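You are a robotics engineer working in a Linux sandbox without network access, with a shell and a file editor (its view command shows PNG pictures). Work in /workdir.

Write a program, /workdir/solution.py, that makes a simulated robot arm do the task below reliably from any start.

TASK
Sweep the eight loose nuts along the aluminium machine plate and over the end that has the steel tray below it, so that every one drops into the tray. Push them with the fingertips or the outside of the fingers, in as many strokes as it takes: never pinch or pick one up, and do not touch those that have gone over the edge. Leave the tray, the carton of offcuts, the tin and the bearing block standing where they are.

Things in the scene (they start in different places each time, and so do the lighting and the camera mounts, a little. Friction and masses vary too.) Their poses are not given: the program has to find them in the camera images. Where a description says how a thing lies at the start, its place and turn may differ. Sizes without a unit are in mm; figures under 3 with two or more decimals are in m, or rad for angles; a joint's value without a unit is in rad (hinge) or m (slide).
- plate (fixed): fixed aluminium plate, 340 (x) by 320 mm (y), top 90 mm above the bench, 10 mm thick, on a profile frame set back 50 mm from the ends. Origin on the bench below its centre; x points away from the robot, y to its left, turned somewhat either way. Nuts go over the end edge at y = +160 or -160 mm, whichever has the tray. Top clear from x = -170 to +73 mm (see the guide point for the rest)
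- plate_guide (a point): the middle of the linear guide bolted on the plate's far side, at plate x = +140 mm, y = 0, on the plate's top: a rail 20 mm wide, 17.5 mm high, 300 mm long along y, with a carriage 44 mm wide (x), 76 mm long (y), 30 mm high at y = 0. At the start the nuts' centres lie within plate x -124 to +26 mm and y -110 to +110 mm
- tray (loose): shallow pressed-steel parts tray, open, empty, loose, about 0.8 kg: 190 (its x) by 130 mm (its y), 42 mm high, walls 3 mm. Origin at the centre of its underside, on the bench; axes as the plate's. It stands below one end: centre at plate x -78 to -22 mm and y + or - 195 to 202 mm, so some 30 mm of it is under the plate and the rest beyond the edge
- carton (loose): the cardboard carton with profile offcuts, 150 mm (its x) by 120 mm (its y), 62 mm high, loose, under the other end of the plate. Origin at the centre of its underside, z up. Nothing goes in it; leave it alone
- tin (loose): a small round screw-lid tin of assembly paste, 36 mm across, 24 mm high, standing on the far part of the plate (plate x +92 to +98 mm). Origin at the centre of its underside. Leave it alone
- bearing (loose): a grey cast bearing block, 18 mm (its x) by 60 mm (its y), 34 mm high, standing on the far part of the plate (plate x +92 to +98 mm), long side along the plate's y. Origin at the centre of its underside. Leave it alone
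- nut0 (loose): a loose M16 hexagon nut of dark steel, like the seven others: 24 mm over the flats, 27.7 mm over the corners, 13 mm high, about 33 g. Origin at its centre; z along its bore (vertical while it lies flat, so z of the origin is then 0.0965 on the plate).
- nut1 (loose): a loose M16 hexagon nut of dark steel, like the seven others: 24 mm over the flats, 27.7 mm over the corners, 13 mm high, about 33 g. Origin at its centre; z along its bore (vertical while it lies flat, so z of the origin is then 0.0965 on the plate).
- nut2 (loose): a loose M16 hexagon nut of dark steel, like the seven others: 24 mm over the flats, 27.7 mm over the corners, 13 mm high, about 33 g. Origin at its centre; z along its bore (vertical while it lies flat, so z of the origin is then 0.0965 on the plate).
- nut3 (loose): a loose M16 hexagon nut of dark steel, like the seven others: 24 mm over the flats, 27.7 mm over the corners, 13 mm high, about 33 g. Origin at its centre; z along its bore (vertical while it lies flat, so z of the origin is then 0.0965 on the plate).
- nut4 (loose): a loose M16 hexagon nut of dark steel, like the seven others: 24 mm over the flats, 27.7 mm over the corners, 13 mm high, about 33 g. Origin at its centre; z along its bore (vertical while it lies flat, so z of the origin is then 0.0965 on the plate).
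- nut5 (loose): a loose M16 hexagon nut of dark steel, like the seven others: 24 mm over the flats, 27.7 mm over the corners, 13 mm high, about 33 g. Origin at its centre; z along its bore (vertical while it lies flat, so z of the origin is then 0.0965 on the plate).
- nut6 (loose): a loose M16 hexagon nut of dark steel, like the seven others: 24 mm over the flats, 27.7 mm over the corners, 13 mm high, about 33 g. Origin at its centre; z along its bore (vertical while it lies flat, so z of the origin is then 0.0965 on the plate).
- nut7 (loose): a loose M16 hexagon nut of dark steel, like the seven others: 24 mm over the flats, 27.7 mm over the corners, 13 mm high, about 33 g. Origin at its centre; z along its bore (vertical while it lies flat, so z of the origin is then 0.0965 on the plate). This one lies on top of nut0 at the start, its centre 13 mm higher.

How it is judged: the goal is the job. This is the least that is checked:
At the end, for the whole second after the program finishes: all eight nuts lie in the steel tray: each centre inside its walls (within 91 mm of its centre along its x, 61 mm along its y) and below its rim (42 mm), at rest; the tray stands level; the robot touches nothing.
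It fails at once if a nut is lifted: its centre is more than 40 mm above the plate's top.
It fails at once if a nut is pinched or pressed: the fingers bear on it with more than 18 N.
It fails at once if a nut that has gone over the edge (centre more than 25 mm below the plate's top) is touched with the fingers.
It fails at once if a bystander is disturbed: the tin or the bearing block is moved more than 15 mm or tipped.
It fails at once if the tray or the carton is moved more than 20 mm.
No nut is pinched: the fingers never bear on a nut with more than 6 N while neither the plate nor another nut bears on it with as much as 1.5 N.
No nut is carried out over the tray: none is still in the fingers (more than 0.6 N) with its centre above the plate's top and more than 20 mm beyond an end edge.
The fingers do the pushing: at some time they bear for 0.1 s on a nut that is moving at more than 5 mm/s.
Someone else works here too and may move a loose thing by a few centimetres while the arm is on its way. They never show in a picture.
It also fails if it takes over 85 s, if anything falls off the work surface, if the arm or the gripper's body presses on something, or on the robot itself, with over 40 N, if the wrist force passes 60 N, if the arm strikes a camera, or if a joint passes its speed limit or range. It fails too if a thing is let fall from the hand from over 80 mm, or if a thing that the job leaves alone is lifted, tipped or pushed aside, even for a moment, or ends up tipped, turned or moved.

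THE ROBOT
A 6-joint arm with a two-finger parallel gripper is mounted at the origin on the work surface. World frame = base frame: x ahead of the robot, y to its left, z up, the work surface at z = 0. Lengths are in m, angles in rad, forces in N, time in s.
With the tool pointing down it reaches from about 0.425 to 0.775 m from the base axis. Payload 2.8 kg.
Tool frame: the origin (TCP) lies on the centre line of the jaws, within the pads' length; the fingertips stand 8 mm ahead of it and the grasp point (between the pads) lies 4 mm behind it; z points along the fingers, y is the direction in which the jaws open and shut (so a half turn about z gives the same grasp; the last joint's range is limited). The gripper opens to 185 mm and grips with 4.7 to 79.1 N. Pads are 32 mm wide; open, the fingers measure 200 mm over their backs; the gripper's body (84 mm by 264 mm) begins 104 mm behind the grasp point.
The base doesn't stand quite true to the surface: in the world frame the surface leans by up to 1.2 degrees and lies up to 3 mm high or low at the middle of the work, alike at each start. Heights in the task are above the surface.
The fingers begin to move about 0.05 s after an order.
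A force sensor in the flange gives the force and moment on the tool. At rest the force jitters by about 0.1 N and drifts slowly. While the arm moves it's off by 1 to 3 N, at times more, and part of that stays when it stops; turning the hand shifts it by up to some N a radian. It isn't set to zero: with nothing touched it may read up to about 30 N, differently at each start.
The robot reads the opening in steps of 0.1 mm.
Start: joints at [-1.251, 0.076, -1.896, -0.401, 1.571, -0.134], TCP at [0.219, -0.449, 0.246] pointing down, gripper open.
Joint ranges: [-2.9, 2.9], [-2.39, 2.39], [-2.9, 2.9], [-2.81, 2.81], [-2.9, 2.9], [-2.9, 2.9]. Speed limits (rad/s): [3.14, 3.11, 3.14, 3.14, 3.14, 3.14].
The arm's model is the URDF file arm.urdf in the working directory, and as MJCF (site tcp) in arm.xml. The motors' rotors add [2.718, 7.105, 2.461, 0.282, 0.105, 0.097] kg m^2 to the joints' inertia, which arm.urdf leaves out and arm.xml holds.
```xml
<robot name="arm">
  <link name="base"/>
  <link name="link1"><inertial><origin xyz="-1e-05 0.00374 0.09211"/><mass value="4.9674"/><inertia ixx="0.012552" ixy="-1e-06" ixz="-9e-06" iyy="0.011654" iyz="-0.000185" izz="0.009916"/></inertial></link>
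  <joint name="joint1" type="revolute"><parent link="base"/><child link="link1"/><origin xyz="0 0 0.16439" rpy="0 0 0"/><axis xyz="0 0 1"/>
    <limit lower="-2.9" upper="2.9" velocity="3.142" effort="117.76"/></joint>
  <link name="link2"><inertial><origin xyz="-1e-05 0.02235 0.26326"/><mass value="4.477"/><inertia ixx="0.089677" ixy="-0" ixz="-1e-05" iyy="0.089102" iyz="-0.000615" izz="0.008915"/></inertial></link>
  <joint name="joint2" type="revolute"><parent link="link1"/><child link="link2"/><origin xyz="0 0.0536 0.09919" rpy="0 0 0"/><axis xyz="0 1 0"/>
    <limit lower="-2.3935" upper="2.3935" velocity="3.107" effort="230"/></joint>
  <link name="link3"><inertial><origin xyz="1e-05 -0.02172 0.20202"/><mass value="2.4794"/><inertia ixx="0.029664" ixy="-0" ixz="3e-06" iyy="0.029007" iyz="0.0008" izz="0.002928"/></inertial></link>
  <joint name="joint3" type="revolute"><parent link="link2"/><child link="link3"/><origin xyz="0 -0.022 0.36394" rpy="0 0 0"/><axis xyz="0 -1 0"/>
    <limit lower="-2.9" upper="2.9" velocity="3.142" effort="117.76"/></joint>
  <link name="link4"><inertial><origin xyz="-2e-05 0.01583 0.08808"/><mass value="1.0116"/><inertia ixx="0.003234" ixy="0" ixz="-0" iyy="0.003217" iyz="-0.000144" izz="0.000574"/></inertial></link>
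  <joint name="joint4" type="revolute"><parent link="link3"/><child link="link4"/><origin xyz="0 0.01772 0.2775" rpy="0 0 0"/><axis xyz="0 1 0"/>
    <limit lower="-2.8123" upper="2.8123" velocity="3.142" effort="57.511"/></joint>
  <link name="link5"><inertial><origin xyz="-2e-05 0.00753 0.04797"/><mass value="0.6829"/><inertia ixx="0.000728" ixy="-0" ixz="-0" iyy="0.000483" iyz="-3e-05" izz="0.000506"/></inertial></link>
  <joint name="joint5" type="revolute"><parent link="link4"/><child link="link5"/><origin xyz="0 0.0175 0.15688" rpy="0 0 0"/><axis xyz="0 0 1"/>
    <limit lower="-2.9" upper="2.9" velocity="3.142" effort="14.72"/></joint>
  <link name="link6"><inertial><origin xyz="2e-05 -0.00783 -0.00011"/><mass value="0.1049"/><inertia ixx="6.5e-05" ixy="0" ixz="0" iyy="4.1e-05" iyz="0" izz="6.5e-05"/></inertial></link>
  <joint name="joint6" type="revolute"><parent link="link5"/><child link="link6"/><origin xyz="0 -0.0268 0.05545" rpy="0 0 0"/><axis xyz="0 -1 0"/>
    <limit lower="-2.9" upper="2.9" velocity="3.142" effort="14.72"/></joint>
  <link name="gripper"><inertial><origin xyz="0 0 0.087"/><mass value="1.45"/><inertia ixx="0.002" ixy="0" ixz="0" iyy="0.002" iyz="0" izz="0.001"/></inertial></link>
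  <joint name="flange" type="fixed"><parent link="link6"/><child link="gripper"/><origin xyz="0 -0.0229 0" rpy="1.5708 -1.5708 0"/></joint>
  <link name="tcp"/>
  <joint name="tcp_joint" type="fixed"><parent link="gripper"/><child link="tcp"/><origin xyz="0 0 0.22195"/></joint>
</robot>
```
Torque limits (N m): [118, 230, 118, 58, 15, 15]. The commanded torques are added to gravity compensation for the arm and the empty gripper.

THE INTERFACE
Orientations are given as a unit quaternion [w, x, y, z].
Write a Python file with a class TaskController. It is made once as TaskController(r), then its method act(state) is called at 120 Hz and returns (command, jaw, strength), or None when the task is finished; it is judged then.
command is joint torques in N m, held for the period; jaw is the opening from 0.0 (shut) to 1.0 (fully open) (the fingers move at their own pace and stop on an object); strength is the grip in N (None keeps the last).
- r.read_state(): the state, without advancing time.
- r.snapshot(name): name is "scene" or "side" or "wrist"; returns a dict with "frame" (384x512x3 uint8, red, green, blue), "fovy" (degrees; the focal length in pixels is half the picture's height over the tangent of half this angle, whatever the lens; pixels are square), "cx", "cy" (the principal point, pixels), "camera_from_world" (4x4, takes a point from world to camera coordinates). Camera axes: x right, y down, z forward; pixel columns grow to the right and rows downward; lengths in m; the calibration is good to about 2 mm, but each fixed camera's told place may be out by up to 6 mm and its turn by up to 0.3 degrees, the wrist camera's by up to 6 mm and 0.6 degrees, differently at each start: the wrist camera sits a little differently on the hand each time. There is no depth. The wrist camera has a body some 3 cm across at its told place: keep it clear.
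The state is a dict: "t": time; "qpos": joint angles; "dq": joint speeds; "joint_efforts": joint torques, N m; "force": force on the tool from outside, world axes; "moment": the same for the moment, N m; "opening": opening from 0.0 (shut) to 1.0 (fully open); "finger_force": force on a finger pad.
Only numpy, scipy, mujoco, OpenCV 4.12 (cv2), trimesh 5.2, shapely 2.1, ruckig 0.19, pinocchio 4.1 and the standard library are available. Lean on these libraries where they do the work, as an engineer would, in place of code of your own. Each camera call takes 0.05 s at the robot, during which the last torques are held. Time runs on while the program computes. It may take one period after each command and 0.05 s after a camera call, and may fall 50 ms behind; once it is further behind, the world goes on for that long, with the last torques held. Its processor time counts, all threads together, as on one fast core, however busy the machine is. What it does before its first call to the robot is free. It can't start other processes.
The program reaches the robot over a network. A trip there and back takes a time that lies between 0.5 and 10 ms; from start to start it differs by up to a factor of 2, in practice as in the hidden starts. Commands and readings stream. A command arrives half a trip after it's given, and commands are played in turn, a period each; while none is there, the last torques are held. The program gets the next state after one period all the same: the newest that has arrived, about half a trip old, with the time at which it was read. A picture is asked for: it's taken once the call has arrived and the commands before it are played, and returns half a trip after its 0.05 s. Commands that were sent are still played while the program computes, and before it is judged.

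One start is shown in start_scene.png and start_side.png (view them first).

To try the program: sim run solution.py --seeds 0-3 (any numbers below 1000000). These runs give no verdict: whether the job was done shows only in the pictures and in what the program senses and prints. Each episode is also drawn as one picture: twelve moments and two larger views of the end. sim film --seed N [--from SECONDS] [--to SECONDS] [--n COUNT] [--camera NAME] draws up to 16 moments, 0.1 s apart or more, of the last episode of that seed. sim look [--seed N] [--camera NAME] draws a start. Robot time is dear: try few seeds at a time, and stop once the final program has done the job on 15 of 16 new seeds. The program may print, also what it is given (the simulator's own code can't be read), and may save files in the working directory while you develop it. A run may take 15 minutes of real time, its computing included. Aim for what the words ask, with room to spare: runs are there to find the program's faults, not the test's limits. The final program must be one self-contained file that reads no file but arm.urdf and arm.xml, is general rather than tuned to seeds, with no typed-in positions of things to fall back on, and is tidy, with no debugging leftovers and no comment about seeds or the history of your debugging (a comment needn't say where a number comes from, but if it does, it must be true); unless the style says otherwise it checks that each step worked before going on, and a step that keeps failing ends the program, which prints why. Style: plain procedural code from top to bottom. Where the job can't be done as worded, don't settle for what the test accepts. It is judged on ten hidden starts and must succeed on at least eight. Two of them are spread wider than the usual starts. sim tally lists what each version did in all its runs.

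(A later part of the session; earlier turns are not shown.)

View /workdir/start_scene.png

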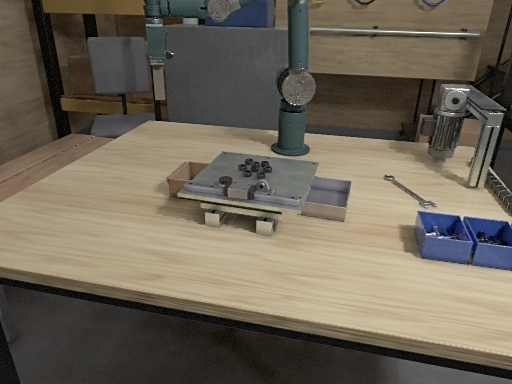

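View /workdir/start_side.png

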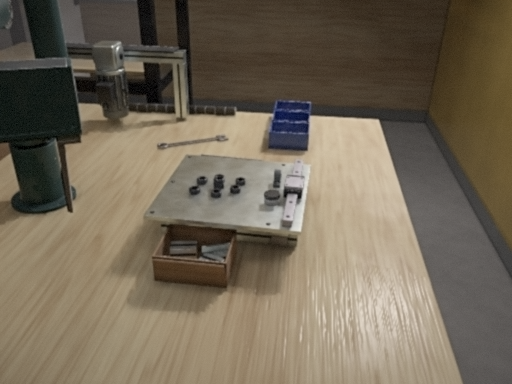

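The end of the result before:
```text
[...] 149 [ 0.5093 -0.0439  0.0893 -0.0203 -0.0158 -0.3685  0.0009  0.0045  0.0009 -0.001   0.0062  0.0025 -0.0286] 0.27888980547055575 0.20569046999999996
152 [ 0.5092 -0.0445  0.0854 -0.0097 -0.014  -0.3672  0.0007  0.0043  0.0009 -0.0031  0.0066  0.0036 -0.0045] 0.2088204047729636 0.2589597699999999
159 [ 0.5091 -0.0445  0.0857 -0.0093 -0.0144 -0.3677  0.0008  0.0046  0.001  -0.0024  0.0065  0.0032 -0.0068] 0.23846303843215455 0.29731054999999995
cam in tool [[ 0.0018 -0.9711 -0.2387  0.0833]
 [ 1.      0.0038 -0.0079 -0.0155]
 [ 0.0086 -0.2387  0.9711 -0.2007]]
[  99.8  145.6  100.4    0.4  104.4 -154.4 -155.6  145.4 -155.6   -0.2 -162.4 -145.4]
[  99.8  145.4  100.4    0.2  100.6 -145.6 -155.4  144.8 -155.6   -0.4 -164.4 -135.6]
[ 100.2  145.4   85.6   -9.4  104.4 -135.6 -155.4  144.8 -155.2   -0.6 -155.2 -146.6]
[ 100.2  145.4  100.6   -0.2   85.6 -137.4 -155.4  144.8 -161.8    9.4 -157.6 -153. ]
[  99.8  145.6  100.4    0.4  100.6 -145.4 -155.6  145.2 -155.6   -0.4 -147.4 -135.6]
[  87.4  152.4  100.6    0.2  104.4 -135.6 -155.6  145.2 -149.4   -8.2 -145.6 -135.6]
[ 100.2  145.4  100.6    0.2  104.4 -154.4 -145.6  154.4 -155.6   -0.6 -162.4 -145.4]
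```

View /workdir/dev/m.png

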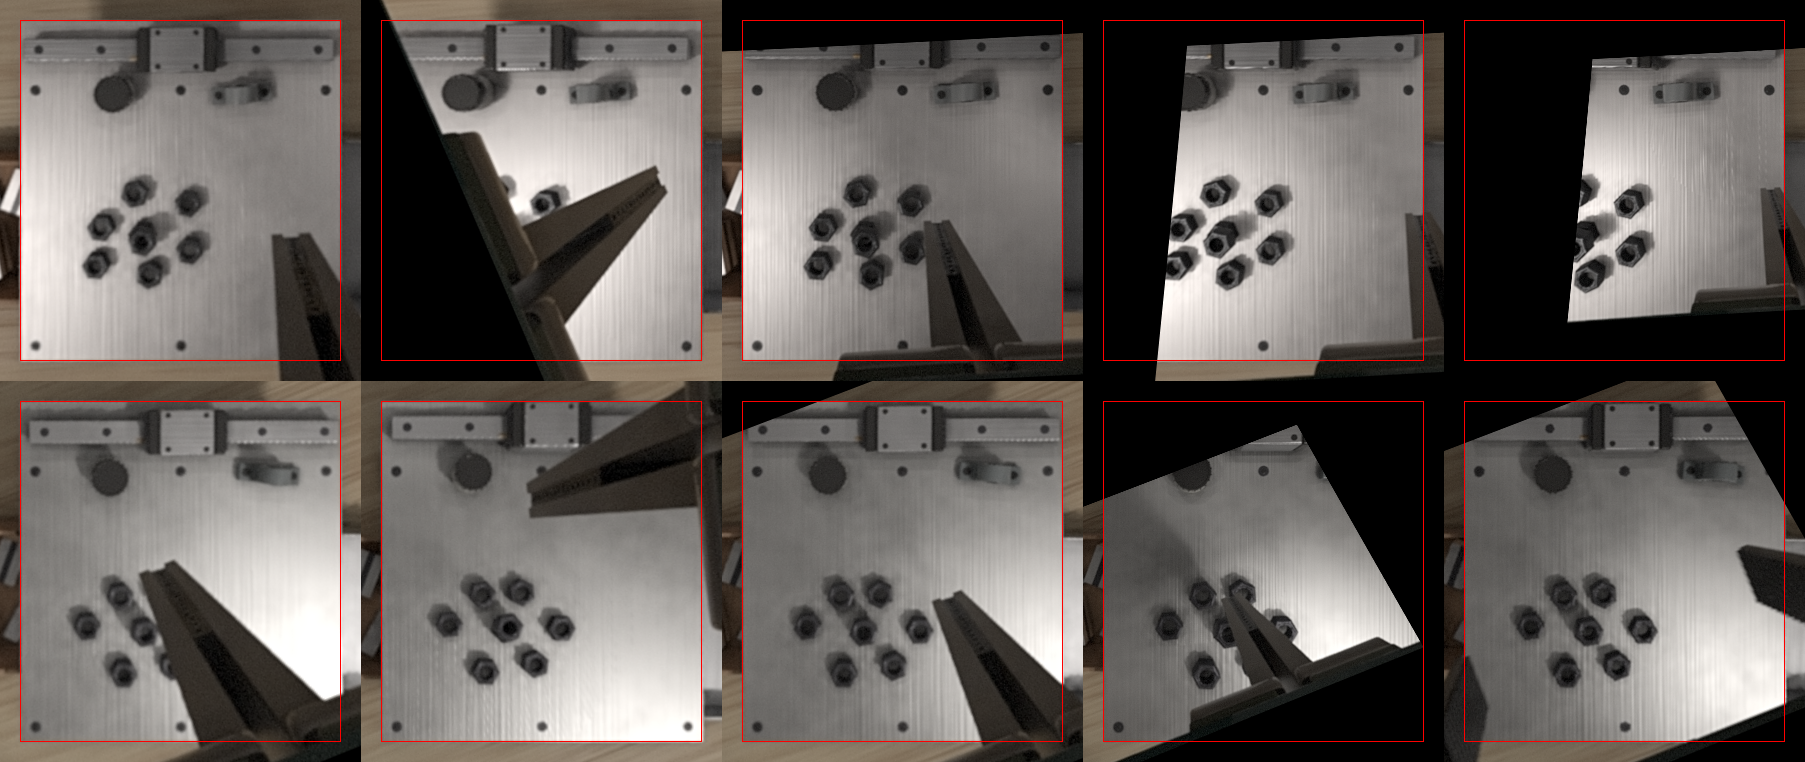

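```bash
cd /workdir; python -c "
import pickle,cv2,numpy as np
a=pickle.load(open('data/old0.pk','rb'))[0];b=pickle.load(open('data/old11.pk','rb'))[0]
c=[a[6]['frame'][150:310,120:280],a[8]['frame'][190:350,0:160],a[3]['frame'][140:300,280:440],b[8]['frame'][170:330,180:340],b[7]['frame'][175:335,150:310],b[6]['frame'][200:360,330:490]]
c=[cv2.resize(i[...,::-1],None,fx=3.5,fy=3.5,interpolation=cv2.INTER_CUBIC) for i in c]
cv2.imwrite('dev/m.png',np.vstack([np.hstack(c[:3]),np.hstack(c[3:])]))"
```

View /workdir/dev/m.png

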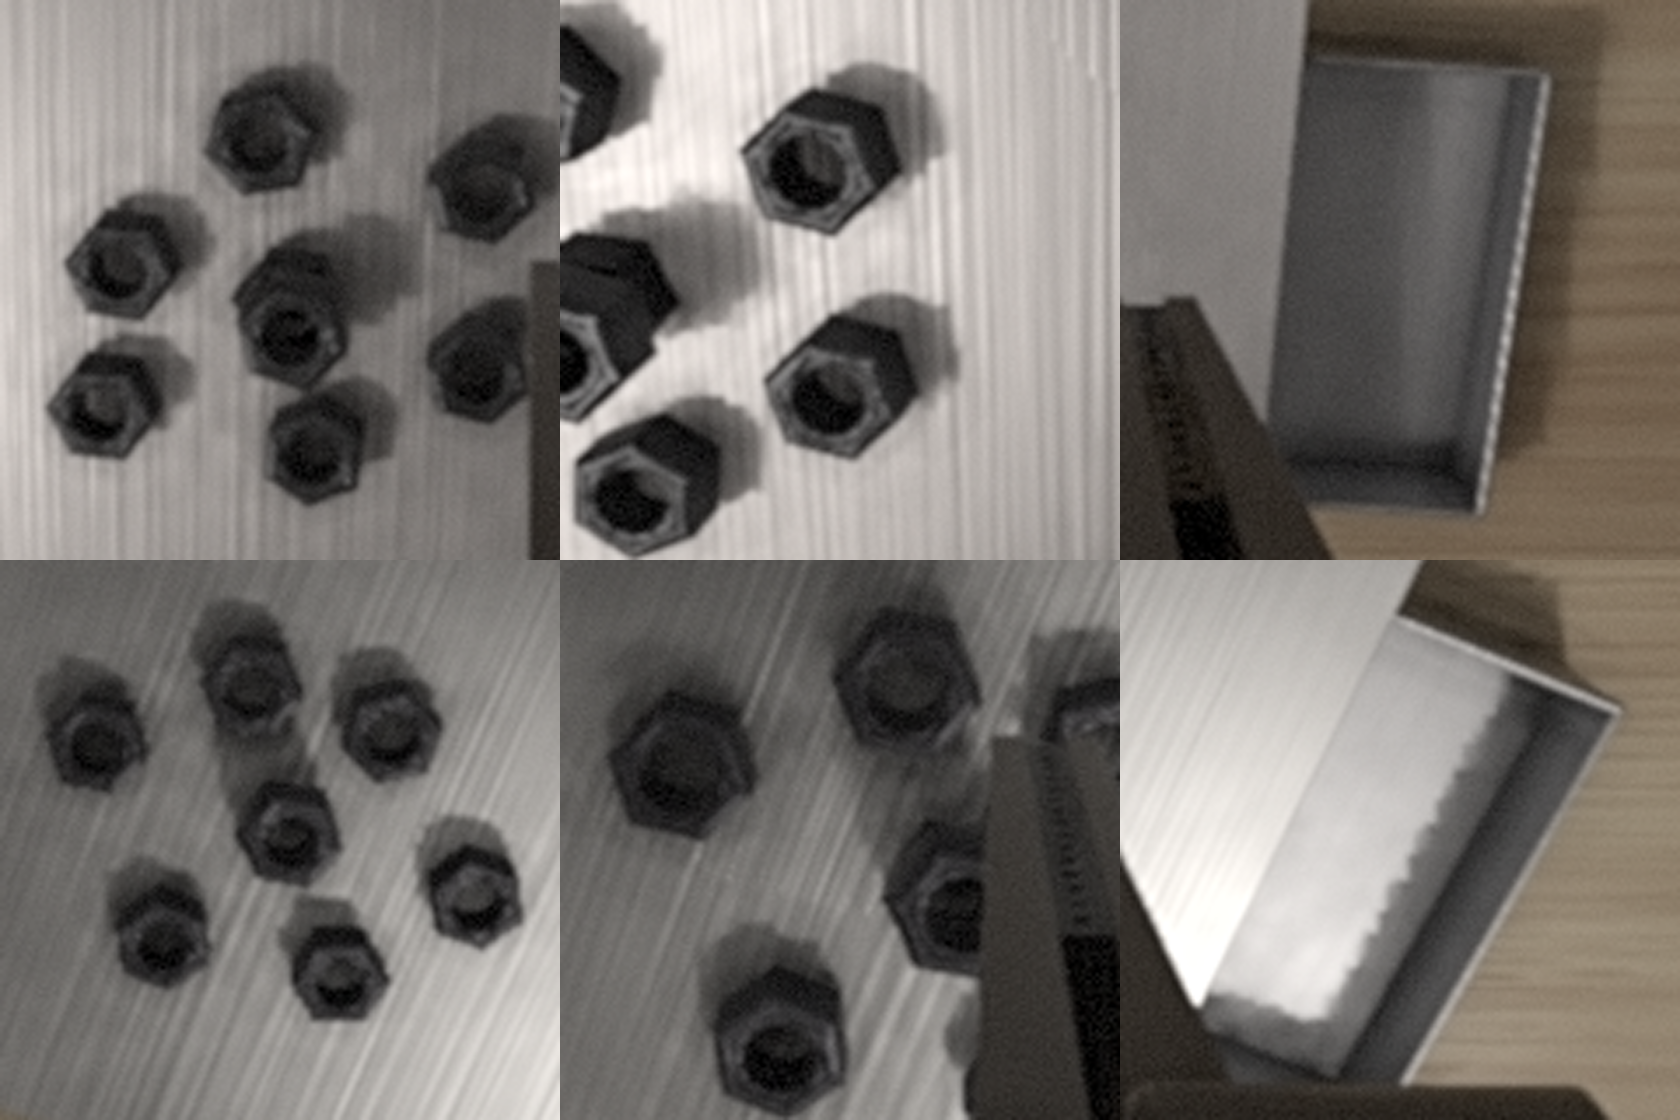

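```bash
cd /workdir; cat > solution.py <<'E'
"""Sweep the nuts off the machine plate into the steel tray.

The fixed cameras find the plate roughly. Three wrist pictures of its edges and one touch then give
its pose and the wrist camera's true mounting. After that the arm looks, chooses a stroke and pushes
a nut over the edge with the outside of the shut fingers, until the plate is clear.

A hand pose is [x, y, z, yaw, lean]: the middle of the fingertips, the turn about the vertical and
the lean about the jaw direction (positive takes the wrist away from the base).
Steps that take time are generators: they yield one command per period and are sent the next state.
"""
from collections import deque
from itertools import product
from types import SimpleNamespace

import cv2
import mujoco
import numpy as np
import ruckig
import shapely
from scipy.ndimage import gaussian_filter1d
from scipy.optimize import least_squares
from scipy.spatial.transform import Rotation

cv2.setNumThreads(1)

# Arm
DT = 1 / 120
TORQUE_LIMIT = np.array([118, 230, 118, 58, 15, 15])
BANDWIDTH = np.array([26, 26, 26, 28, 32, 32])
DRY_FRICTION = np.array([4.5, 8.8, 5.8, 2.5, 0.12, 0.63])
VISCOUS_FRICTION = np.array([4.3, 11.0, 6.2, 1.4, 0.3, 0.39])
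GRIP = 10.0
TIP_AHEAD = 0.008             # fingertips ahead of the TCP
BLADE = (0.016, 0.008)        # half width and half thickness of the shut fingertips
UPRIGHT_REACH = 0.425         # nearer to the base than this, the hand leans

# Things, in the plate's frame (origin in the middle of its top)
PLATE = (0.170, 0.160)        # half sizes
PLATE_HEIGHT = 0.090
CLEAR_X = 0.073
TRAY = (0.095, 0.065)         # half sizes
TRAY_RIM = 0.042 - PLATE_HEIGHT
NUT_RADIUS = 0.014
NUT_HEIGHT = 0.013
TIN_RADIUS = 0.018

# Strokes
LOOK_HEIGHT = 0.260
CHECK_HEIGHT = 0.080
SAFE_HEIGHT = 0.036           # clears two stacked nuts
PUSH_HEIGHT = 0.0035
AIM_SPREAD = 0.050            # nuts cross the edge at most this far from the tray's middle
OVERRUN = 0.010               # a nut's centre is pushed this far past the edge
LANDING_GAP = 0.004           # least room between the descending fingers and a nut
BUMP_FORCE = 6.0
MAX_FAILURES = 4
LAST_STROKE_TIME = 75.0

MODEL = mujoco.MjModel.from_xml_path("arm.xml")
MODEL.opt.gravity[:] = 0      # the robot compensates for gravity itself
DATA = mujoco.MjData(MODEL)


class StepFailed(Exception):
    """A step cannot be completed; the message says why."""


# ---------------------------------------------------------------- geometry

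def frame(place_and_turn):
    """4x4 transform from a position and a rotation vector."""
    result = np.eye(4)
    result[:3, 3] = place_and_turn[:3]
    result[:3, :3] = Rotation.from_rotvec(place_and_turn[3:]).as_matrix()
    return result


def transform(matrix, points):
    return np.asarray(points) @ matrix[:3, :3].T + matrix[:3, 3]


def grid(xs, ys, z):
    """Level grid of points, x along the rows and y along the columns."""
    return np.stack(np.broadcast_arrays(xs[:, None], ys[None], z), -1)


def outside_by(points, half_sizes):
    """How far points lie outside a centred rectangle (negative inside)."""
    return (np.abs(points[..., :2]) - half_sizes).max(-1)


def over_plate(plate, xy, height, turn=0.0, lean=0.0):
    """Hand pose from plate coordinates."""
    return np.r_[transform(plate, [*xy, height]), np.arctan2(plate[1, 0], plate[0, 0]) + turn, lean]


def lean_for(plate, spots):
    """Lean that keeps the elbow from folding too tightly at these spots of the plate."""
    radius = min(np.hypot(*over_plate(plate, xy, 0)[:2]) for xy in spots)
    return np.clip(3 * (UPRIGHT_REACH - radius), 0, 0.2)


# ---------------------------------------------------------------- motion

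def fingertip_frame(q):
    DATA.qpos[:] = q
    mujoco.mj_kinematics(MODEL, DATA)
    tip = np.eye(4)
    tip[:3, :3] = DATA.site("tcp").xmat.reshape(3, 3)
    tip[:3, 3] = DATA.site("tcp").xpos + TIP_AHEAD * tip[:3, 2]
    return tip


def inverse_kinematics(pose, q):
    """Joint angles for a hand pose, starting from nearby angles q."""
    turn = Rotation.from_euler("ZYX", [pose[3], pose[4], np.pi]).as_matrix()
    jacobian = np.zeros((6, 6))
    for _ in range(3):
        tip = fingertip_frame(q)
        mujoco.mj_comPos(MODEL, DATA)
        mujoco.mj_jac(MODEL, DATA, jacobian[:3], jacobian[3:], tip[:3, 3].copy(), MODEL.body("gripper").id)
        error = np.r_[pose[:3] - tip[:3, 3], np.cross(tip[:3, :3].T, turn.T).sum(0) / 2]
        q = q + np.linalg.solve(jacobian, error)
    return q


def servo(arm, pose):
    """Follow the pose for one period: computed torque with PID feedback and friction feedforward."""
    q = inverse_kinematics(pose, arm.q)
    dq = (q - arm.q) / DT
    error = arm.q - arm.state["qpos"]
    arm.integral += error * DT
    feedback = BANDWIDTH**2 * (error + 5 * arm.integral) + 1.6 * BANDWIDTH * (arm.dq - arm.state["dq"])
    DATA.qpos[:], DATA.qvel[:], DATA.qacc[:] = q, dq, (dq - arm.dq) / DT + feedback
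    mujoco.mj_inverse(MODEL, DATA)
    torque = DATA.qfrc_inverse + DRY_FRICTION * np.tanh(dq / 0.01) + VISCOUS_FRICTION * dq
    arm.pose, arm.q, arm.dq = pose, q, dq
    arm.state = yield np.clip(torque, -TORQUE_LIMIT, TORQUE_LIMIT), 0.0, GRIP


def rest(arm, seconds):
    """Hold the pose, then drop the torques: joint friction keeps the arm still during a pause."""
    for _ in range(round(seconds / DT)):
        yield from servo(arm, arm.pose)
    arm.integral[:] = 0
    arm.state = yield np.zeros(6), 0.0, GRIP


def move(arm, goal, speed=0.55, acceleration=2.0, force_limit=np.inf):
    """Move straight to the goal. Stop and return False if the force jumps by more than the limit."""
    request = ruckig.InputParameter(5)
    request.current_position, request.target_position = list(arm.pose), list(goal)
    request.max_velocity = [speed] * 3 + [1.8, 0.6]
    request.max_acceleration = [acceleration] * 3 + [6.0, 3.0]
    request.max_jerk = [10 * acceleration] * 3 + [50.0, 30.0]
    request.synchronization = ruckig.Synchronization.Phase
    path = ruckig.Trajectory(5)
    ruckig.Ruckig(5).calculate(request, path)
    forces = deque([np.array(arm.state["force"])], maxlen=30)
    for t in np.arange(DT, path.duration + DT, DT):
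        yield from servo(arm, np.array(path.at_time(min(t, path.duration))[0]))
        forces.append(np.array(arm.state["force"]))
        if np.linalg.norm(forces[-1] - forces[0]) > force_limit:
            return False
    return True


def rise(arm):
    yield from move(arm, arm.pose + [0, 0, SAFE_HEIGHT, 0, 0])


def look_from(arm, pose):
    """Go to the pose and take a wrist picture, with the mounting correction applied."""
    yield from move(arm, pose)
    yield from rest(arm, 0.12)
    hand = fingertip_frame(arm.state["qpos"])
    if np.linalg.norm(hand[:3, 3] - pose[:3]) > 0.005:
        raise StepFailed("the arm did not reach its viewpoint")
    view = arm.robot.snapshot("wrist")
    return dict(view, camera_from_world=arm.mounting @ view["camera_from_world"], hand=hand)


# ---------------------------------------------------------------- vision

def intrinsics(view):
    focal = view["frame"].shape[0] / 2 / np.tan(np.radians(view["fovy"]) / 2)
    return np.array([[focal, 0, view["cx"]], [0, focal, view["cy"]], [0, 0, 1]])


def project(view, parent, points):
    """Pixels of points given in the parent frame."""
    rays = transform(view["camera_from_world"] @ parent, points) @ intrinsics(view).T
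    return (rays[..., :2] / rays[..., 2:]).astype(np.float32)


def sample(view, parent, points):
    """Colours at a 2-D array of points, and whether each is in the picture and not behind the hand."""
    free = np.ones(view["frame"].shape[:2], np.uint8)
    if "hand" in view:
        fingers = product((-0.019, 0.019), (-0.013, 0.013), (0.0, -0.125))
        body = product((-0.044, 0.044), (-0.134, 0.134), (-0.116, -0.135))
        for corners in fingers, body:
            pixels = project(view, view["hand"], list(corners)).astype(np.int32)
            cv2.fillConvexPoly(free, cv2.convexHull(pixels), 0)
    free = cv2.erode(free, np.ones((5, 5), np.uint8), borderValue=0)
    pixels = project(view, parent, points)
    colours = cv2.remap(view["frame"], pixels, None, cv2.INTER_LINEAR).astype(np.float32)
    return colours, cv2.remap(free, pixels, None, cv2.INTER_NEAREST) > 0


def warmth(colours):
    """Near zero for bare metal, clearly positive for wood and cardboard."""
    return (colours[..., 0] - colours[..., 2]) / (colours.sum(-1) + 10)


def greyness(colours, seen):
    """From 0 for the bench, which fills much of the area, to 1 for bare metal."""
    warm = warmth(colours)
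    return np.clip(1.7 - 2 * warm / np.percentile(warm[seen], 70), 0, 1) * seen


def correlate(image, kernel):
    return cv2.filter2D(image.astype(np.float32), -1, kernel.astype(np.float32), borderType=cv2.BORDER_CONSTANT)


def local_mean(image, seen, shape):
    """Mean of the seen pixels under the shape, fading out where less than half of it is seen."""
    return correlate(image * seen, shape) / np.maximum(correlate(seen, shape), shape.sum() / 2)


def peak(score):
    return np.unravel_index(score.argmax(), score.shape)


def find_plate_roughly(views):
    """Plate frame from the fixed cameras: the grey rectangle of the right size."""
    step = 0.005
    points = grid(np.arange(0.15, 1.05, step), np.arange(-0.5, 0.5, step), PLATE_HEIGHT)
    grey = np.mean([greyness(*sample(view, np.eye(4), points)) for view in views], axis=0)
    offsets = np.arange(-55, 56) * step
    matches = []
    for yaw in np.radians(np.arange(-45, 46, 3)):
        out = outside_by(transform(frame([0, 0, 0, 0, 0, -yaw]), grid(offsets, offsets, 0.0)), PLATE)
        score = correlate(grey, 2.0 * (out < 0) - (out < 0.035)) / (out < 0).sum()
        matches.append((score.max(), [*points[peak(score)], 0, 0, yaw]))
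    score, place_and_turn = max(matches)
    if score < 0.3:
        raise StepFailed("the fixed cameras do not show the plate")
    return frame(place_and_turn)


def plate_edge_rays(view, plate, reach):
    """Rows of [camera ray, outward normal, half size] where plate meets bench, near the expected edges.

    A wide search goes by warmth, which is unambiguous; a narrow one by all colours, which is sharper.
    """
    across = np.arange(-reach - 0.002, reach + 0.002, 0.00025)
    along = np.linspace(-0.149, 0.149, 150)
    to_camera = view["camera_from_world"] @ plate
    rows = []
    for axis, sign in product((0, 1), (-1, 1)):
        normal, tangent = sign * np.eye(3)[axis], np.eye(3)[1 - axis]
        points = (PLATE[axis] + across)[:, None, None] * normal + along[None, :, None] * tangent
        colours, seen = sample(view, plate, points)
        for piece in np.split(np.arange(len(along)), 15):
            profile = colours[:, piece].mean(1)
            if not seen[:, piece].all() or warmth(profile[-1]) - warmth(profile[0]) < 0.04:
                continue
            if reach > 0.01:
                edge = gaussian_filter1d(warmth(profile), 6, order=1).argmax()
            else:
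                edge = np.linalg.norm(gaussian_filter1d(profile, 3, axis=0, order=1), axis=1).argmax()
            if abs(across[edge]) < reach:
                rows.append([*transform(to_camera, points[edge, piece].mean(0)), *normal, PLATE[axis]])
    return np.reshape(rows, (-1, 7))


def edge_misfit(unknowns, views, edges):
    """Misfit of the edge rays in half millimetres, followed by the prior on the camera's mounting."""
    plate, mounting = frame(unknowns[:6]), frame(unknowns[6:])
    misfit = []
    for view, rows in zip(views, edges):
        camera = np.linalg.inv(mounting @ view["camera_from_world"] @ plate)
        rays = rows[:, :3] @ camera[:3, :3].T
        hits = camera[:3, 3] - rays * camera[2, 3] / rays[:, 2:]
        misfit.append(((hits * rows[:, 3:6]).sum(1) - rows[:, 6]) / 0.0005)
    return np.concatenate([*misfit, unknowns[6:9] / 0.006, unknowns[9:] / 0.01])


def fit_plate(views, plate):
    """Plate frame and correction of the wrist camera's mounting, or None if the edges do not fit."""
    unknowns = np.r_[plate[:3, 3], Rotation.from_matrix(plate[:3, :3]).as_rotvec(), np.zeros(6)]
    mounting = np.eye(4)
    for reach in 0.030, 0.005, 0.003:
        corrected = [dict(view, camera_from_world=mounting @ view["camera_from_world"]) for view in views]
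        edges = [plate_edge_rays(view, plate, reach) for view in corrected]
        if min(map(len, edges)) < 10:
            return None
        fit = least_squares(edge_misfit, unknowns, loss="soft_l1", x_scale=0.01, max_nfev=40, args=(views, edges))
        unknowns = fit.x
        plate, mounting = frame(unknowns[:6]), frame(unknowns[6:])
    return (plate, mounting) if np.median(np.abs(fit.fun)) < 1.5 else None


def find_tray(view, plate, ends):
    """Centre of the grey, tray-sized rectangle below one of the ends (+1 or -1), or None."""
    step = 0.002
    out = outside_by(grid(np.arange(-56, 57) * step, np.arange(-41, 42) * step, 0.0), TRAY)
    camera = np.linalg.inv(view["camera_from_world"] @ plate)[:3, 3]
    best_score, centre = 0.45, None
    for end in ends:
        points = grid(np.arange(-0.27, 0.17, step), end * np.arange(0.13, 0.34, step), TRAY_RIM)
        colours, seen = sample(view, plate, points)
        at_plate_height = camera + (points - camera) * camera[2] / (camera[2] - TRAY_RIM)
        seen &= outside_by(at_plate_height, PLATE) > 0.003
        grey = greyness(colours, seen)
        score = local_mean(grey, seen, out < 0) - local_mean(grey, seen, (out > 0) & (out < 0.015))
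        if score.max() > best_score:
            best_score, centre = score.max(), points[peak(score)][:2]
    return centre


def disc_score(light, seen, radius):
    """How well a dark disc with a sharp outline fits at each pixel; the radius is in pixels."""
    offsets = np.mgrid[-24:25, -24:25]
    distance = np.hypot(*offsets)
    ring = np.exp(-((distance - radius) / 2.2) ** 2)
    slope = np.array(np.gradient(light))
    slope /= np.hypot(*slope) + 0.05
    outline = sum(correlate(slope[k] * seen, ring * offsets[k] / radius) for k in (0, 1))
    outline /= np.maximum(correlate(seen, ring), 0.6 * ring.sum())
    window = np.ones((61, 61), np.uint8)
    background = cv2.erode(np.where(seen, cv2.dilate(light * seen, window), light.max()), window)
    darkness = local_mean(np.clip((background - light - 0.15) / 0.5, 0, 1), seen, distance < radius - 2)
    return outline * darkness * seen


def find_nuts(view, plate):
    """Plate coordinates of the nuts on the plate; a stack of two counts as one."""
    step = 0.001
    points = grid(np.arange(-PLATE[0], 0.125, step), np.arange(-PLATE[1], PLATE[1], step), 0.0)
    colours, seen = sample(view, plate, points)
    seen &= outside_by(points, PLATE) < -0.002
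    light = np.log(cv2.GaussianBlur(colours.mean(-1), (0, 0), 0.8) + 8)
    score = disc_score(light, seen, 0.96 * NUT_RADIUS / step)
    tin_score = disc_score(light, seen, 1.04 * TIN_RADIUS / step) * (points[..., 0] > 0.045)
    tin = np.linalg.norm(points - points[peak(tin_score)], axis=-1) < TIN_RADIUS + 0.008
    if tin_score.max() > score[tin].max():
        score[tin] = 0
    camera = np.linalg.inv(view["camera_from_world"] @ plate)[:3, 3]
    nuts = []
    while score.max() > 0.22:
        spot = points[peak(score)]
        score[np.linalg.norm(points - spot, axis=-1) < 0.021] = 0
        if spot[0] < CLEAR_X:
            nuts.append((spot + (camera - spot) * NUT_HEIGHT / 2 / camera[2])[:2])
    return np.reshape(nuts, (-1, 2))


# ---------------------------------------------------------------- planning

def room_beside(start, stop, heading, nuts):
    """Gap between each nut and the area that the fingertips sweep from start to stop."""
    line = shapely.LineString([start - BLADE[1] * heading, stop + BLADE[1] * heading])
    return shapely.distance(line.buffer(BLADE[0], cap_style="flat"), shapely.points(nuts)) - NUT_RADIUS


def choose_stroke(nuts, tray, drops):
    """The safest stroke, or None if the fingers fit behind no nut.

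    Good strokes have room to land, brush no other nut, run square to the edge and drop their nut
    well inside the tray, away from earlier drops. A nut without one is first pushed sideways.
    """
    end = np.sign(tray[1])
    aims = np.clip(tray[0] + np.linspace(-AIM_SPREAD, AIM_SPREAD, 15), 0.035 - PLATE[0], CLEAR_X - 0.040)
    strokes = []
    for index, nut in enumerate(nuts):
        others = np.delete(nuts, index, axis=0)
        goals = [(x, end * (PLATE[1] + OVERRUN)) for x in aims]
        if abs(nut[0] - tray[0]) > AIM_SPREAD:
            goals += [(tray[0], np.clip(nut[1] + shift, -0.125, 0.125)) for shift in (-0.04, 0, 0.04)]
        for goal in np.array(goals):
            heading = (goal - nut) / np.linalg.norm(goal - nut)
            start = nut - (NUT_RADIUS + BLADE[1] + LANDING_GAP + 0.002) * heading
            landing_room = room_beside(start, start, heading, others).min(initial=0.012)
            farthest_x = start[0] + np.abs(heading[::-1]) @ BLADE
            if landing_room < LANDING_GAP or farthest_x > CLEAR_X - 0.003:
                continue
            brushed = np.clip(1 - room_beside(nut, goal, heading, others) / 0.004, 0, 2)
            over_edge = abs(goal[1]) > PLATE[1]
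            turn = np.arctan(-heading[0] / heading[1]) if heading[1] else np.pi / 2
            cost = (brushed @ (1.5 + ((others[:, 0] - tray[0]) / AIM_SPREAD) ** 2)
                    - landing_room / 0.004
                    + (0.4 + brushed.sum()) * ((goal[0] - tray[0]) / AIM_SPREAD) ** 2
                    + 0.5 * np.exp(-((np.array(drops) - goal[0]) / 0.02) ** 2).sum()
                    + 1.5 * turn**2
                    + (0 if over_edge else 10))
            stop = goal - (NUT_RADIUS - 0.002 + BLADE[1]) * heading
            strokes.append(SimpleNamespace(nut=nut, goal=goal, start=start, stop=stop, heading=heading,
                                           turn=turn, over_edge=over_edge, cost=cost))
    return min(strokes, key=lambda stroke: stroke.cost, default=None)


# ---------------------------------------------------------------- steps of the job

def survey(arm):
    """Find the plate, and calibrate the wrist camera on it with the hand turned three ways."""
    rough = find_plate_roughly([arm.robot.snapshot("scene"), arm.robot.snapshot("side")])
    yield from move(arm, arm.pose + [0.12, 0.03, 0.10, 0, 0])
    for height in 0.30, 0.33:
        views = []
        for xy, turn in ((0, 0), -1.3), ((0, 0), 0.0), ((0, 0), 1.3):
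            views.append((yield from look_from(arm, over_plate(rough, xy, height, turn))))
        fit = fit_plate(views, rough)
        if fit:
            plate, arm.mounting = fit
            return plate
    raise StepFailed("the plate's edges do not fit the wrist pictures")


def overview(arm, plate, y):
    """Picture of the plate's clear part and what stands below its ends."""
    return (yield from look_from(arm, over_plate(plate, (-0.080, y), LOOK_HEIGHT)))


def nuts_near(arm, plate, spot, turn, lean):
    """Last look before the fingers go down, from where they do not hide the spot."""
    aside = spot - 0.020 * np.array([np.cos(turn), np.sin(turn)])
    view = yield from look_from(arm, over_plate(plate, aside, CHECK_HEIGHT, turn, lean))
    if arm.state["opening"] > 0.02:
        raise StepFailed("the fingers are not shut")
    return find_nuts(view, plate)


def touch_plate(arm, plate):
    """Correct the plate's height, and the camera's with it, by a light touch far from the nuts."""
    spots = np.array(list(product((-0.02, 0.02), (-0.13, -0.07, 0.07, 0.13))))
    for _ in range(MAX_FAILURES):
        view = yield from overview(arm, plate, 0.0)
        nuts = find_nuts(view, plate)
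        spot = max(spots, key=lambda xy: np.linalg.norm(nuts - xy, axis=1).min(initial=1))
        yield from move(arm, over_plate(plate, spot, SAFE_HEIGHT))
        reached = yield from move(arm, over_plate(plate, spot, 0.010), 0.06, 0.6, BUMP_FORCE)
        touched = reached and not (yield from move(arm, over_plate(plate, spot, -0.010), 0.01, 0.2, 3.0))
        height = transform(np.linalg.inv(plate), fingertip_frame(arm.state["qpos"])[:3, 3])[2]
        yield from rise(arm)
        if touched and abs(height) < 0.008:
            shift, camera = frame([0, 0, height, 0, 0, 0]), view["camera_from_world"]
            arm.mounting = camera @ np.linalg.inv(camera @ shift) @ arm.mounting
            return shift @ plate
    raise StepFailed("the fingertips do not meet the plate where the camera sees it")


def push(arm, plate, stroke):
    """Make the stroke. Returns None if it ran to its end, otherwise the reason why not."""
    lean = lean_for(plate, [stroke.start, stroke.stop])
    height = PUSH_HEIGHT + BLADE[0] * np.sin(lean)
    nuts = yield from nuts_near(arm, plate, stroke.start, stroke.turn, lean)
    if np.linalg.norm(nuts - stroke.nut, axis=1).min(initial=1) > 0.006:
        return "the nut was no longer in its place"
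    if room_beside(stroke.start, stroke.start, stroke.heading, nuts).min() < LANDING_GAP / 3:
        return "a nut lay where the fingers were to land"
    yield from move(arm, over_plate(plate, stroke.start, SAFE_HEIGHT, stroke.turn, lean))
    landed = yield from move(arm, over_plate(plate, stroke.start, height, stroke.turn, lean), 0.05, 0.6, BUMP_FORCE)
    finish = over_plate(plate, stroke.stop, height, stroke.turn, lean)
    pushed = landed and (yield from move(arm, finish, 0.14, 0.4, BUMP_FORCE))
    yield from rise(arm)
    return None if pushed else "the fingers bumped into something"


def sweep(arm, plate):
    """Look and push until two different views show no nut on the plate."""
    ends, drops = [-1, 1], []
    fewest, failures, trouble = np.inf, 0, None
    while True:
        view = yield from overview(arm, plate, np.mean(ends) * (0.09 if failures % 2 else 0.05))
        nuts, tray = find_nuts(view, plate), find_tray(view, plate, ends)
        if len(nuts) == 0 and drops:
            view = yield from overview(arm, plate, ends[0] * 0.2)
            nuts = find_nuts(view, plate)
            if len(nuts) == 0:
                return
        failures = 0 if len(nuts) < fewest else failures + 1
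        fewest = min(fewest, len(nuts))
        if failures > MAX_FAILURES:
            raise StepFailed(trouble or "the strokes take no more nuts off the plate")
        if arm.state["t"] > LAST_STROKE_TIME:
            raise StepFailed("time is running out with nuts still on the plate")
        if tray is None:
            trouble = "the tray is not to be seen"
            continue
        ends = [np.sign(tray[1])]
        stroke = choose_stroke(nuts, tray, drops)
        if stroke is None:
            trouble = "there is no nut with room for the fingers behind it"
            continue
        trouble = yield from push(arm, plate, stroke)
        if trouble:
            print(f"Stroke broken off: {trouble}.")
        elif stroke.over_edge:
            drops.append(stroke.goal[0])


def job(robot):
    state = yield
    tip = fingertip_frame(state["qpos"])
    yaw, lean, _ = Rotation.from_matrix(tip[:3, :3]).as_euler("ZYX")
    pose = np.r_[tip[:3, 3], yaw, lean]
    arm = SimpleNamespace(robot=robot, state=state, pose=pose, q=inverse_kinematics(pose, state["qpos"]),
                          dq=np.zeros(6), integral=np.zeros(6), mounting=np.eye(4))
    try:
        plate = yield from survey(arm)
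        plate = yield from touch_plate(arm, plate)
        yield from sweep(arm, plate)
        print("Done: no nut is left on the plate.")
    except StepFailed as reason:
        print(f"Stopped: {reason}.")
    yield from rest(arm, 0.3)


class TaskController:
    def __init__(self, r):
        self.steps = job(r)
        next(self.steps)

    def act(self, state):
        try:
            return self.steps.send(state)
        except StopIteration:
            return None
E
cat > dev/tail.py <<'E'

import pickle
np.set_printoptions(precision=1,suppress=True,linewidth=200)
REC=dict(nuts=[],tray=[],log=[],strokes=[]);G={}
def wrap(name,after):
    f=globals()[name]
    def g(*a):
        r=f(*a);after(a,r);return r
    globals()[name]=g
def _r(a,r): REC['fixed']=a[0];REC['rough']=r
wrap('find_plate_roughly',_r)
def _f(a,r):
    REC['survey']=a[0]
    if r: print('plate',r[0][:3,3]*1e3,Rotation.from_matrix(r[0][:3,:3]).as_rotvec()[2]*57.3,'normal',r[0][:2,2]*1e3,'rough err',(REC['rough']-r[0])[:2,3]*1e3,'mount',r[1][:3,3]*1e3)
    else: print('FIT FAILED')
wrap('fit_plate',_f)
def _n(a,r): REC['nuts'].append((*a,r,G['t']));G['plate']=a[1]
wrap('find_nuts',_n)
wrap('find_tray',lambda a,r:REC['tray'].append((*a,r)))
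def _s(a,r):
    REC['strokes'].append((a[0],a[1],r,G['t']))
    moved=[(n*1e3).round().tolist() for n in a[0] if 'prev' in G and np.linalg.norm(G['prev']-n,axis=1).min(initial=1)>.004];G['prev']=a[0]
    if r: print(f"{G['t']:.1f} n={len(a[0])} tray",a[1]*1e3,'nut',r.nut*1e3,'goal',r.goal*1e3,f'turn {r.turn:.2f} cost {r.cost:.1f}','moved '+str(moved) if moved else '')
wrap('choose_stroke',_s)
_sv=servo
def servo(arm,pose):
    s=arm.state;G['t']=s['t'];REC['log'].append(np.r_[s['t'],arm.pose,s['qpos'],s['force']]);yield from _sv(arm,pose)
_job=job
def job(r):
    yield from _job(r)
    n=f"data/r_{REC['fixed'][0]['camera_from_world'][0,3]:.5f}.pkl";print(n,'plate z',G['plate'][2,3]*1e3);pickle.dump(REC,open(n,'wb'))
E
cat > dev/run.sh <<'E'
cd /workdir; cat solution.py dev/tail.py > dev/dbg.py; sim run dev/dbg.py --seeds $1 | tee dev/out.txt
awk '/^seed [0-9]+:/{s=$2;sub(":","",s)} /data\/r_/{system("mv -- "$1" data/s"s".pkl")}' dev/out.txt
E
python - <<'E'
import pickle,time,numpy as np,solution as S
np.set_printoptions(precision=4,suppress=True)
for f,ix in(('old0',[3,4,5]),('old11',[2,3,4])):
    P=pickle.load(open(f'data/{f}.pk','rb'))[0]
    for p in P[2:]: p['hand']=p['T']@S.frame([0,0,.008,0,0,0])
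    t=time.process_time();r=S.find_plate_roughly(P[:2]);pl,m=S.fit_plate([P[i] for i in ix],r);print(pl[:3,3],time.process_time()-t)
    for p in P[6:]:
        v=dict(p,camera_from_world=m@p['camera_from_world']);t=time.process_time();n=S.find_nuts(v,pl);tr=S.find_tray(v,pl,[-1]) if p is not P[7] else None
        print((n[np.argsort(n[:,0])]*1e3).round().tolist(),tr,time.process_time()-t)
    t=time.process_time();print(S.choose_stroke(n,np.array([-.05,-.2]),[]),time.process_time()-t)
E
```

```text
[0.5221 0.08   0.0874] 0.21189994000000012
[[-63.0, 75.0], [-54.0, -9.0], [-43.0, 36.0], [-34.0, 76.0], [-32.0, 19.0], [-9.0, -11.0], [-0.0, 42.0]] [-0.05  -0.206] 0.11989274000000005
[[-63.0, 73.0], [-60.0, 45.0], [-55.0, -12.0], [-41.0, 36.0], [-34.0, 76.0], [-33.0, 17.0], [-10.0, -9.0], [-0.0, 43.0]] None 0.10489460000000017
[[-10.0, -10.0], [3.0, 35.0]] [-0.05  -0.228] 0.09302702000000007
namespace(nut=array([0.0032, 0.0351]), goal=array([-0.05, -0.17]), start=array([0.0102, 0.0623]), stop=array([-0.045 , -0.1506]), heading=array([-0.2509, -0.968 ]), turn=np.float64(-0.25356971074469753), over_edge=np.True_, cost=np.float64(1.4071134175640385)) 0.003617830000000044
[ 0.5094 -0.044   0.0857] 0.2015400999999999
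[[-96.0, 60.0], [-89.0, 10.0], [-56.0, 40.0], [-54.0, -15.0], [-50.0, 95.0], [-18.0, 25.0], [-18.0, 65.0]] None 0.10311982000000008
[[-51.0, 96.0], [-20.0, 64.0], [-14.0, 30.0]] None 0.07562386999999982
[[-117.0, 155.0], [-90.0, 64.0], [-57.0, 40.0], [-50.0, 96.0], [-39.0, 54.0], [-19.0, 64.0], [-18.0, 25.0], [-6.0, -132.0], [9.0, -149.0], [14.0, -123.0]] None 0.10183699000000024
namespace(nut=array([-0.09  ,  0.0644]), goal=array([-0.0929, -0.17  ]), start=array([-0.0897,  0.0924]), stop=array([-0.0926, -0.15  ]), heading=array([-0.012 , -0.9999]), turn=np.float64(-0.011997600977398326), over_edge=np.True_, cost=np.float64(-2.02913672447032)) 0.012699000000000016
```

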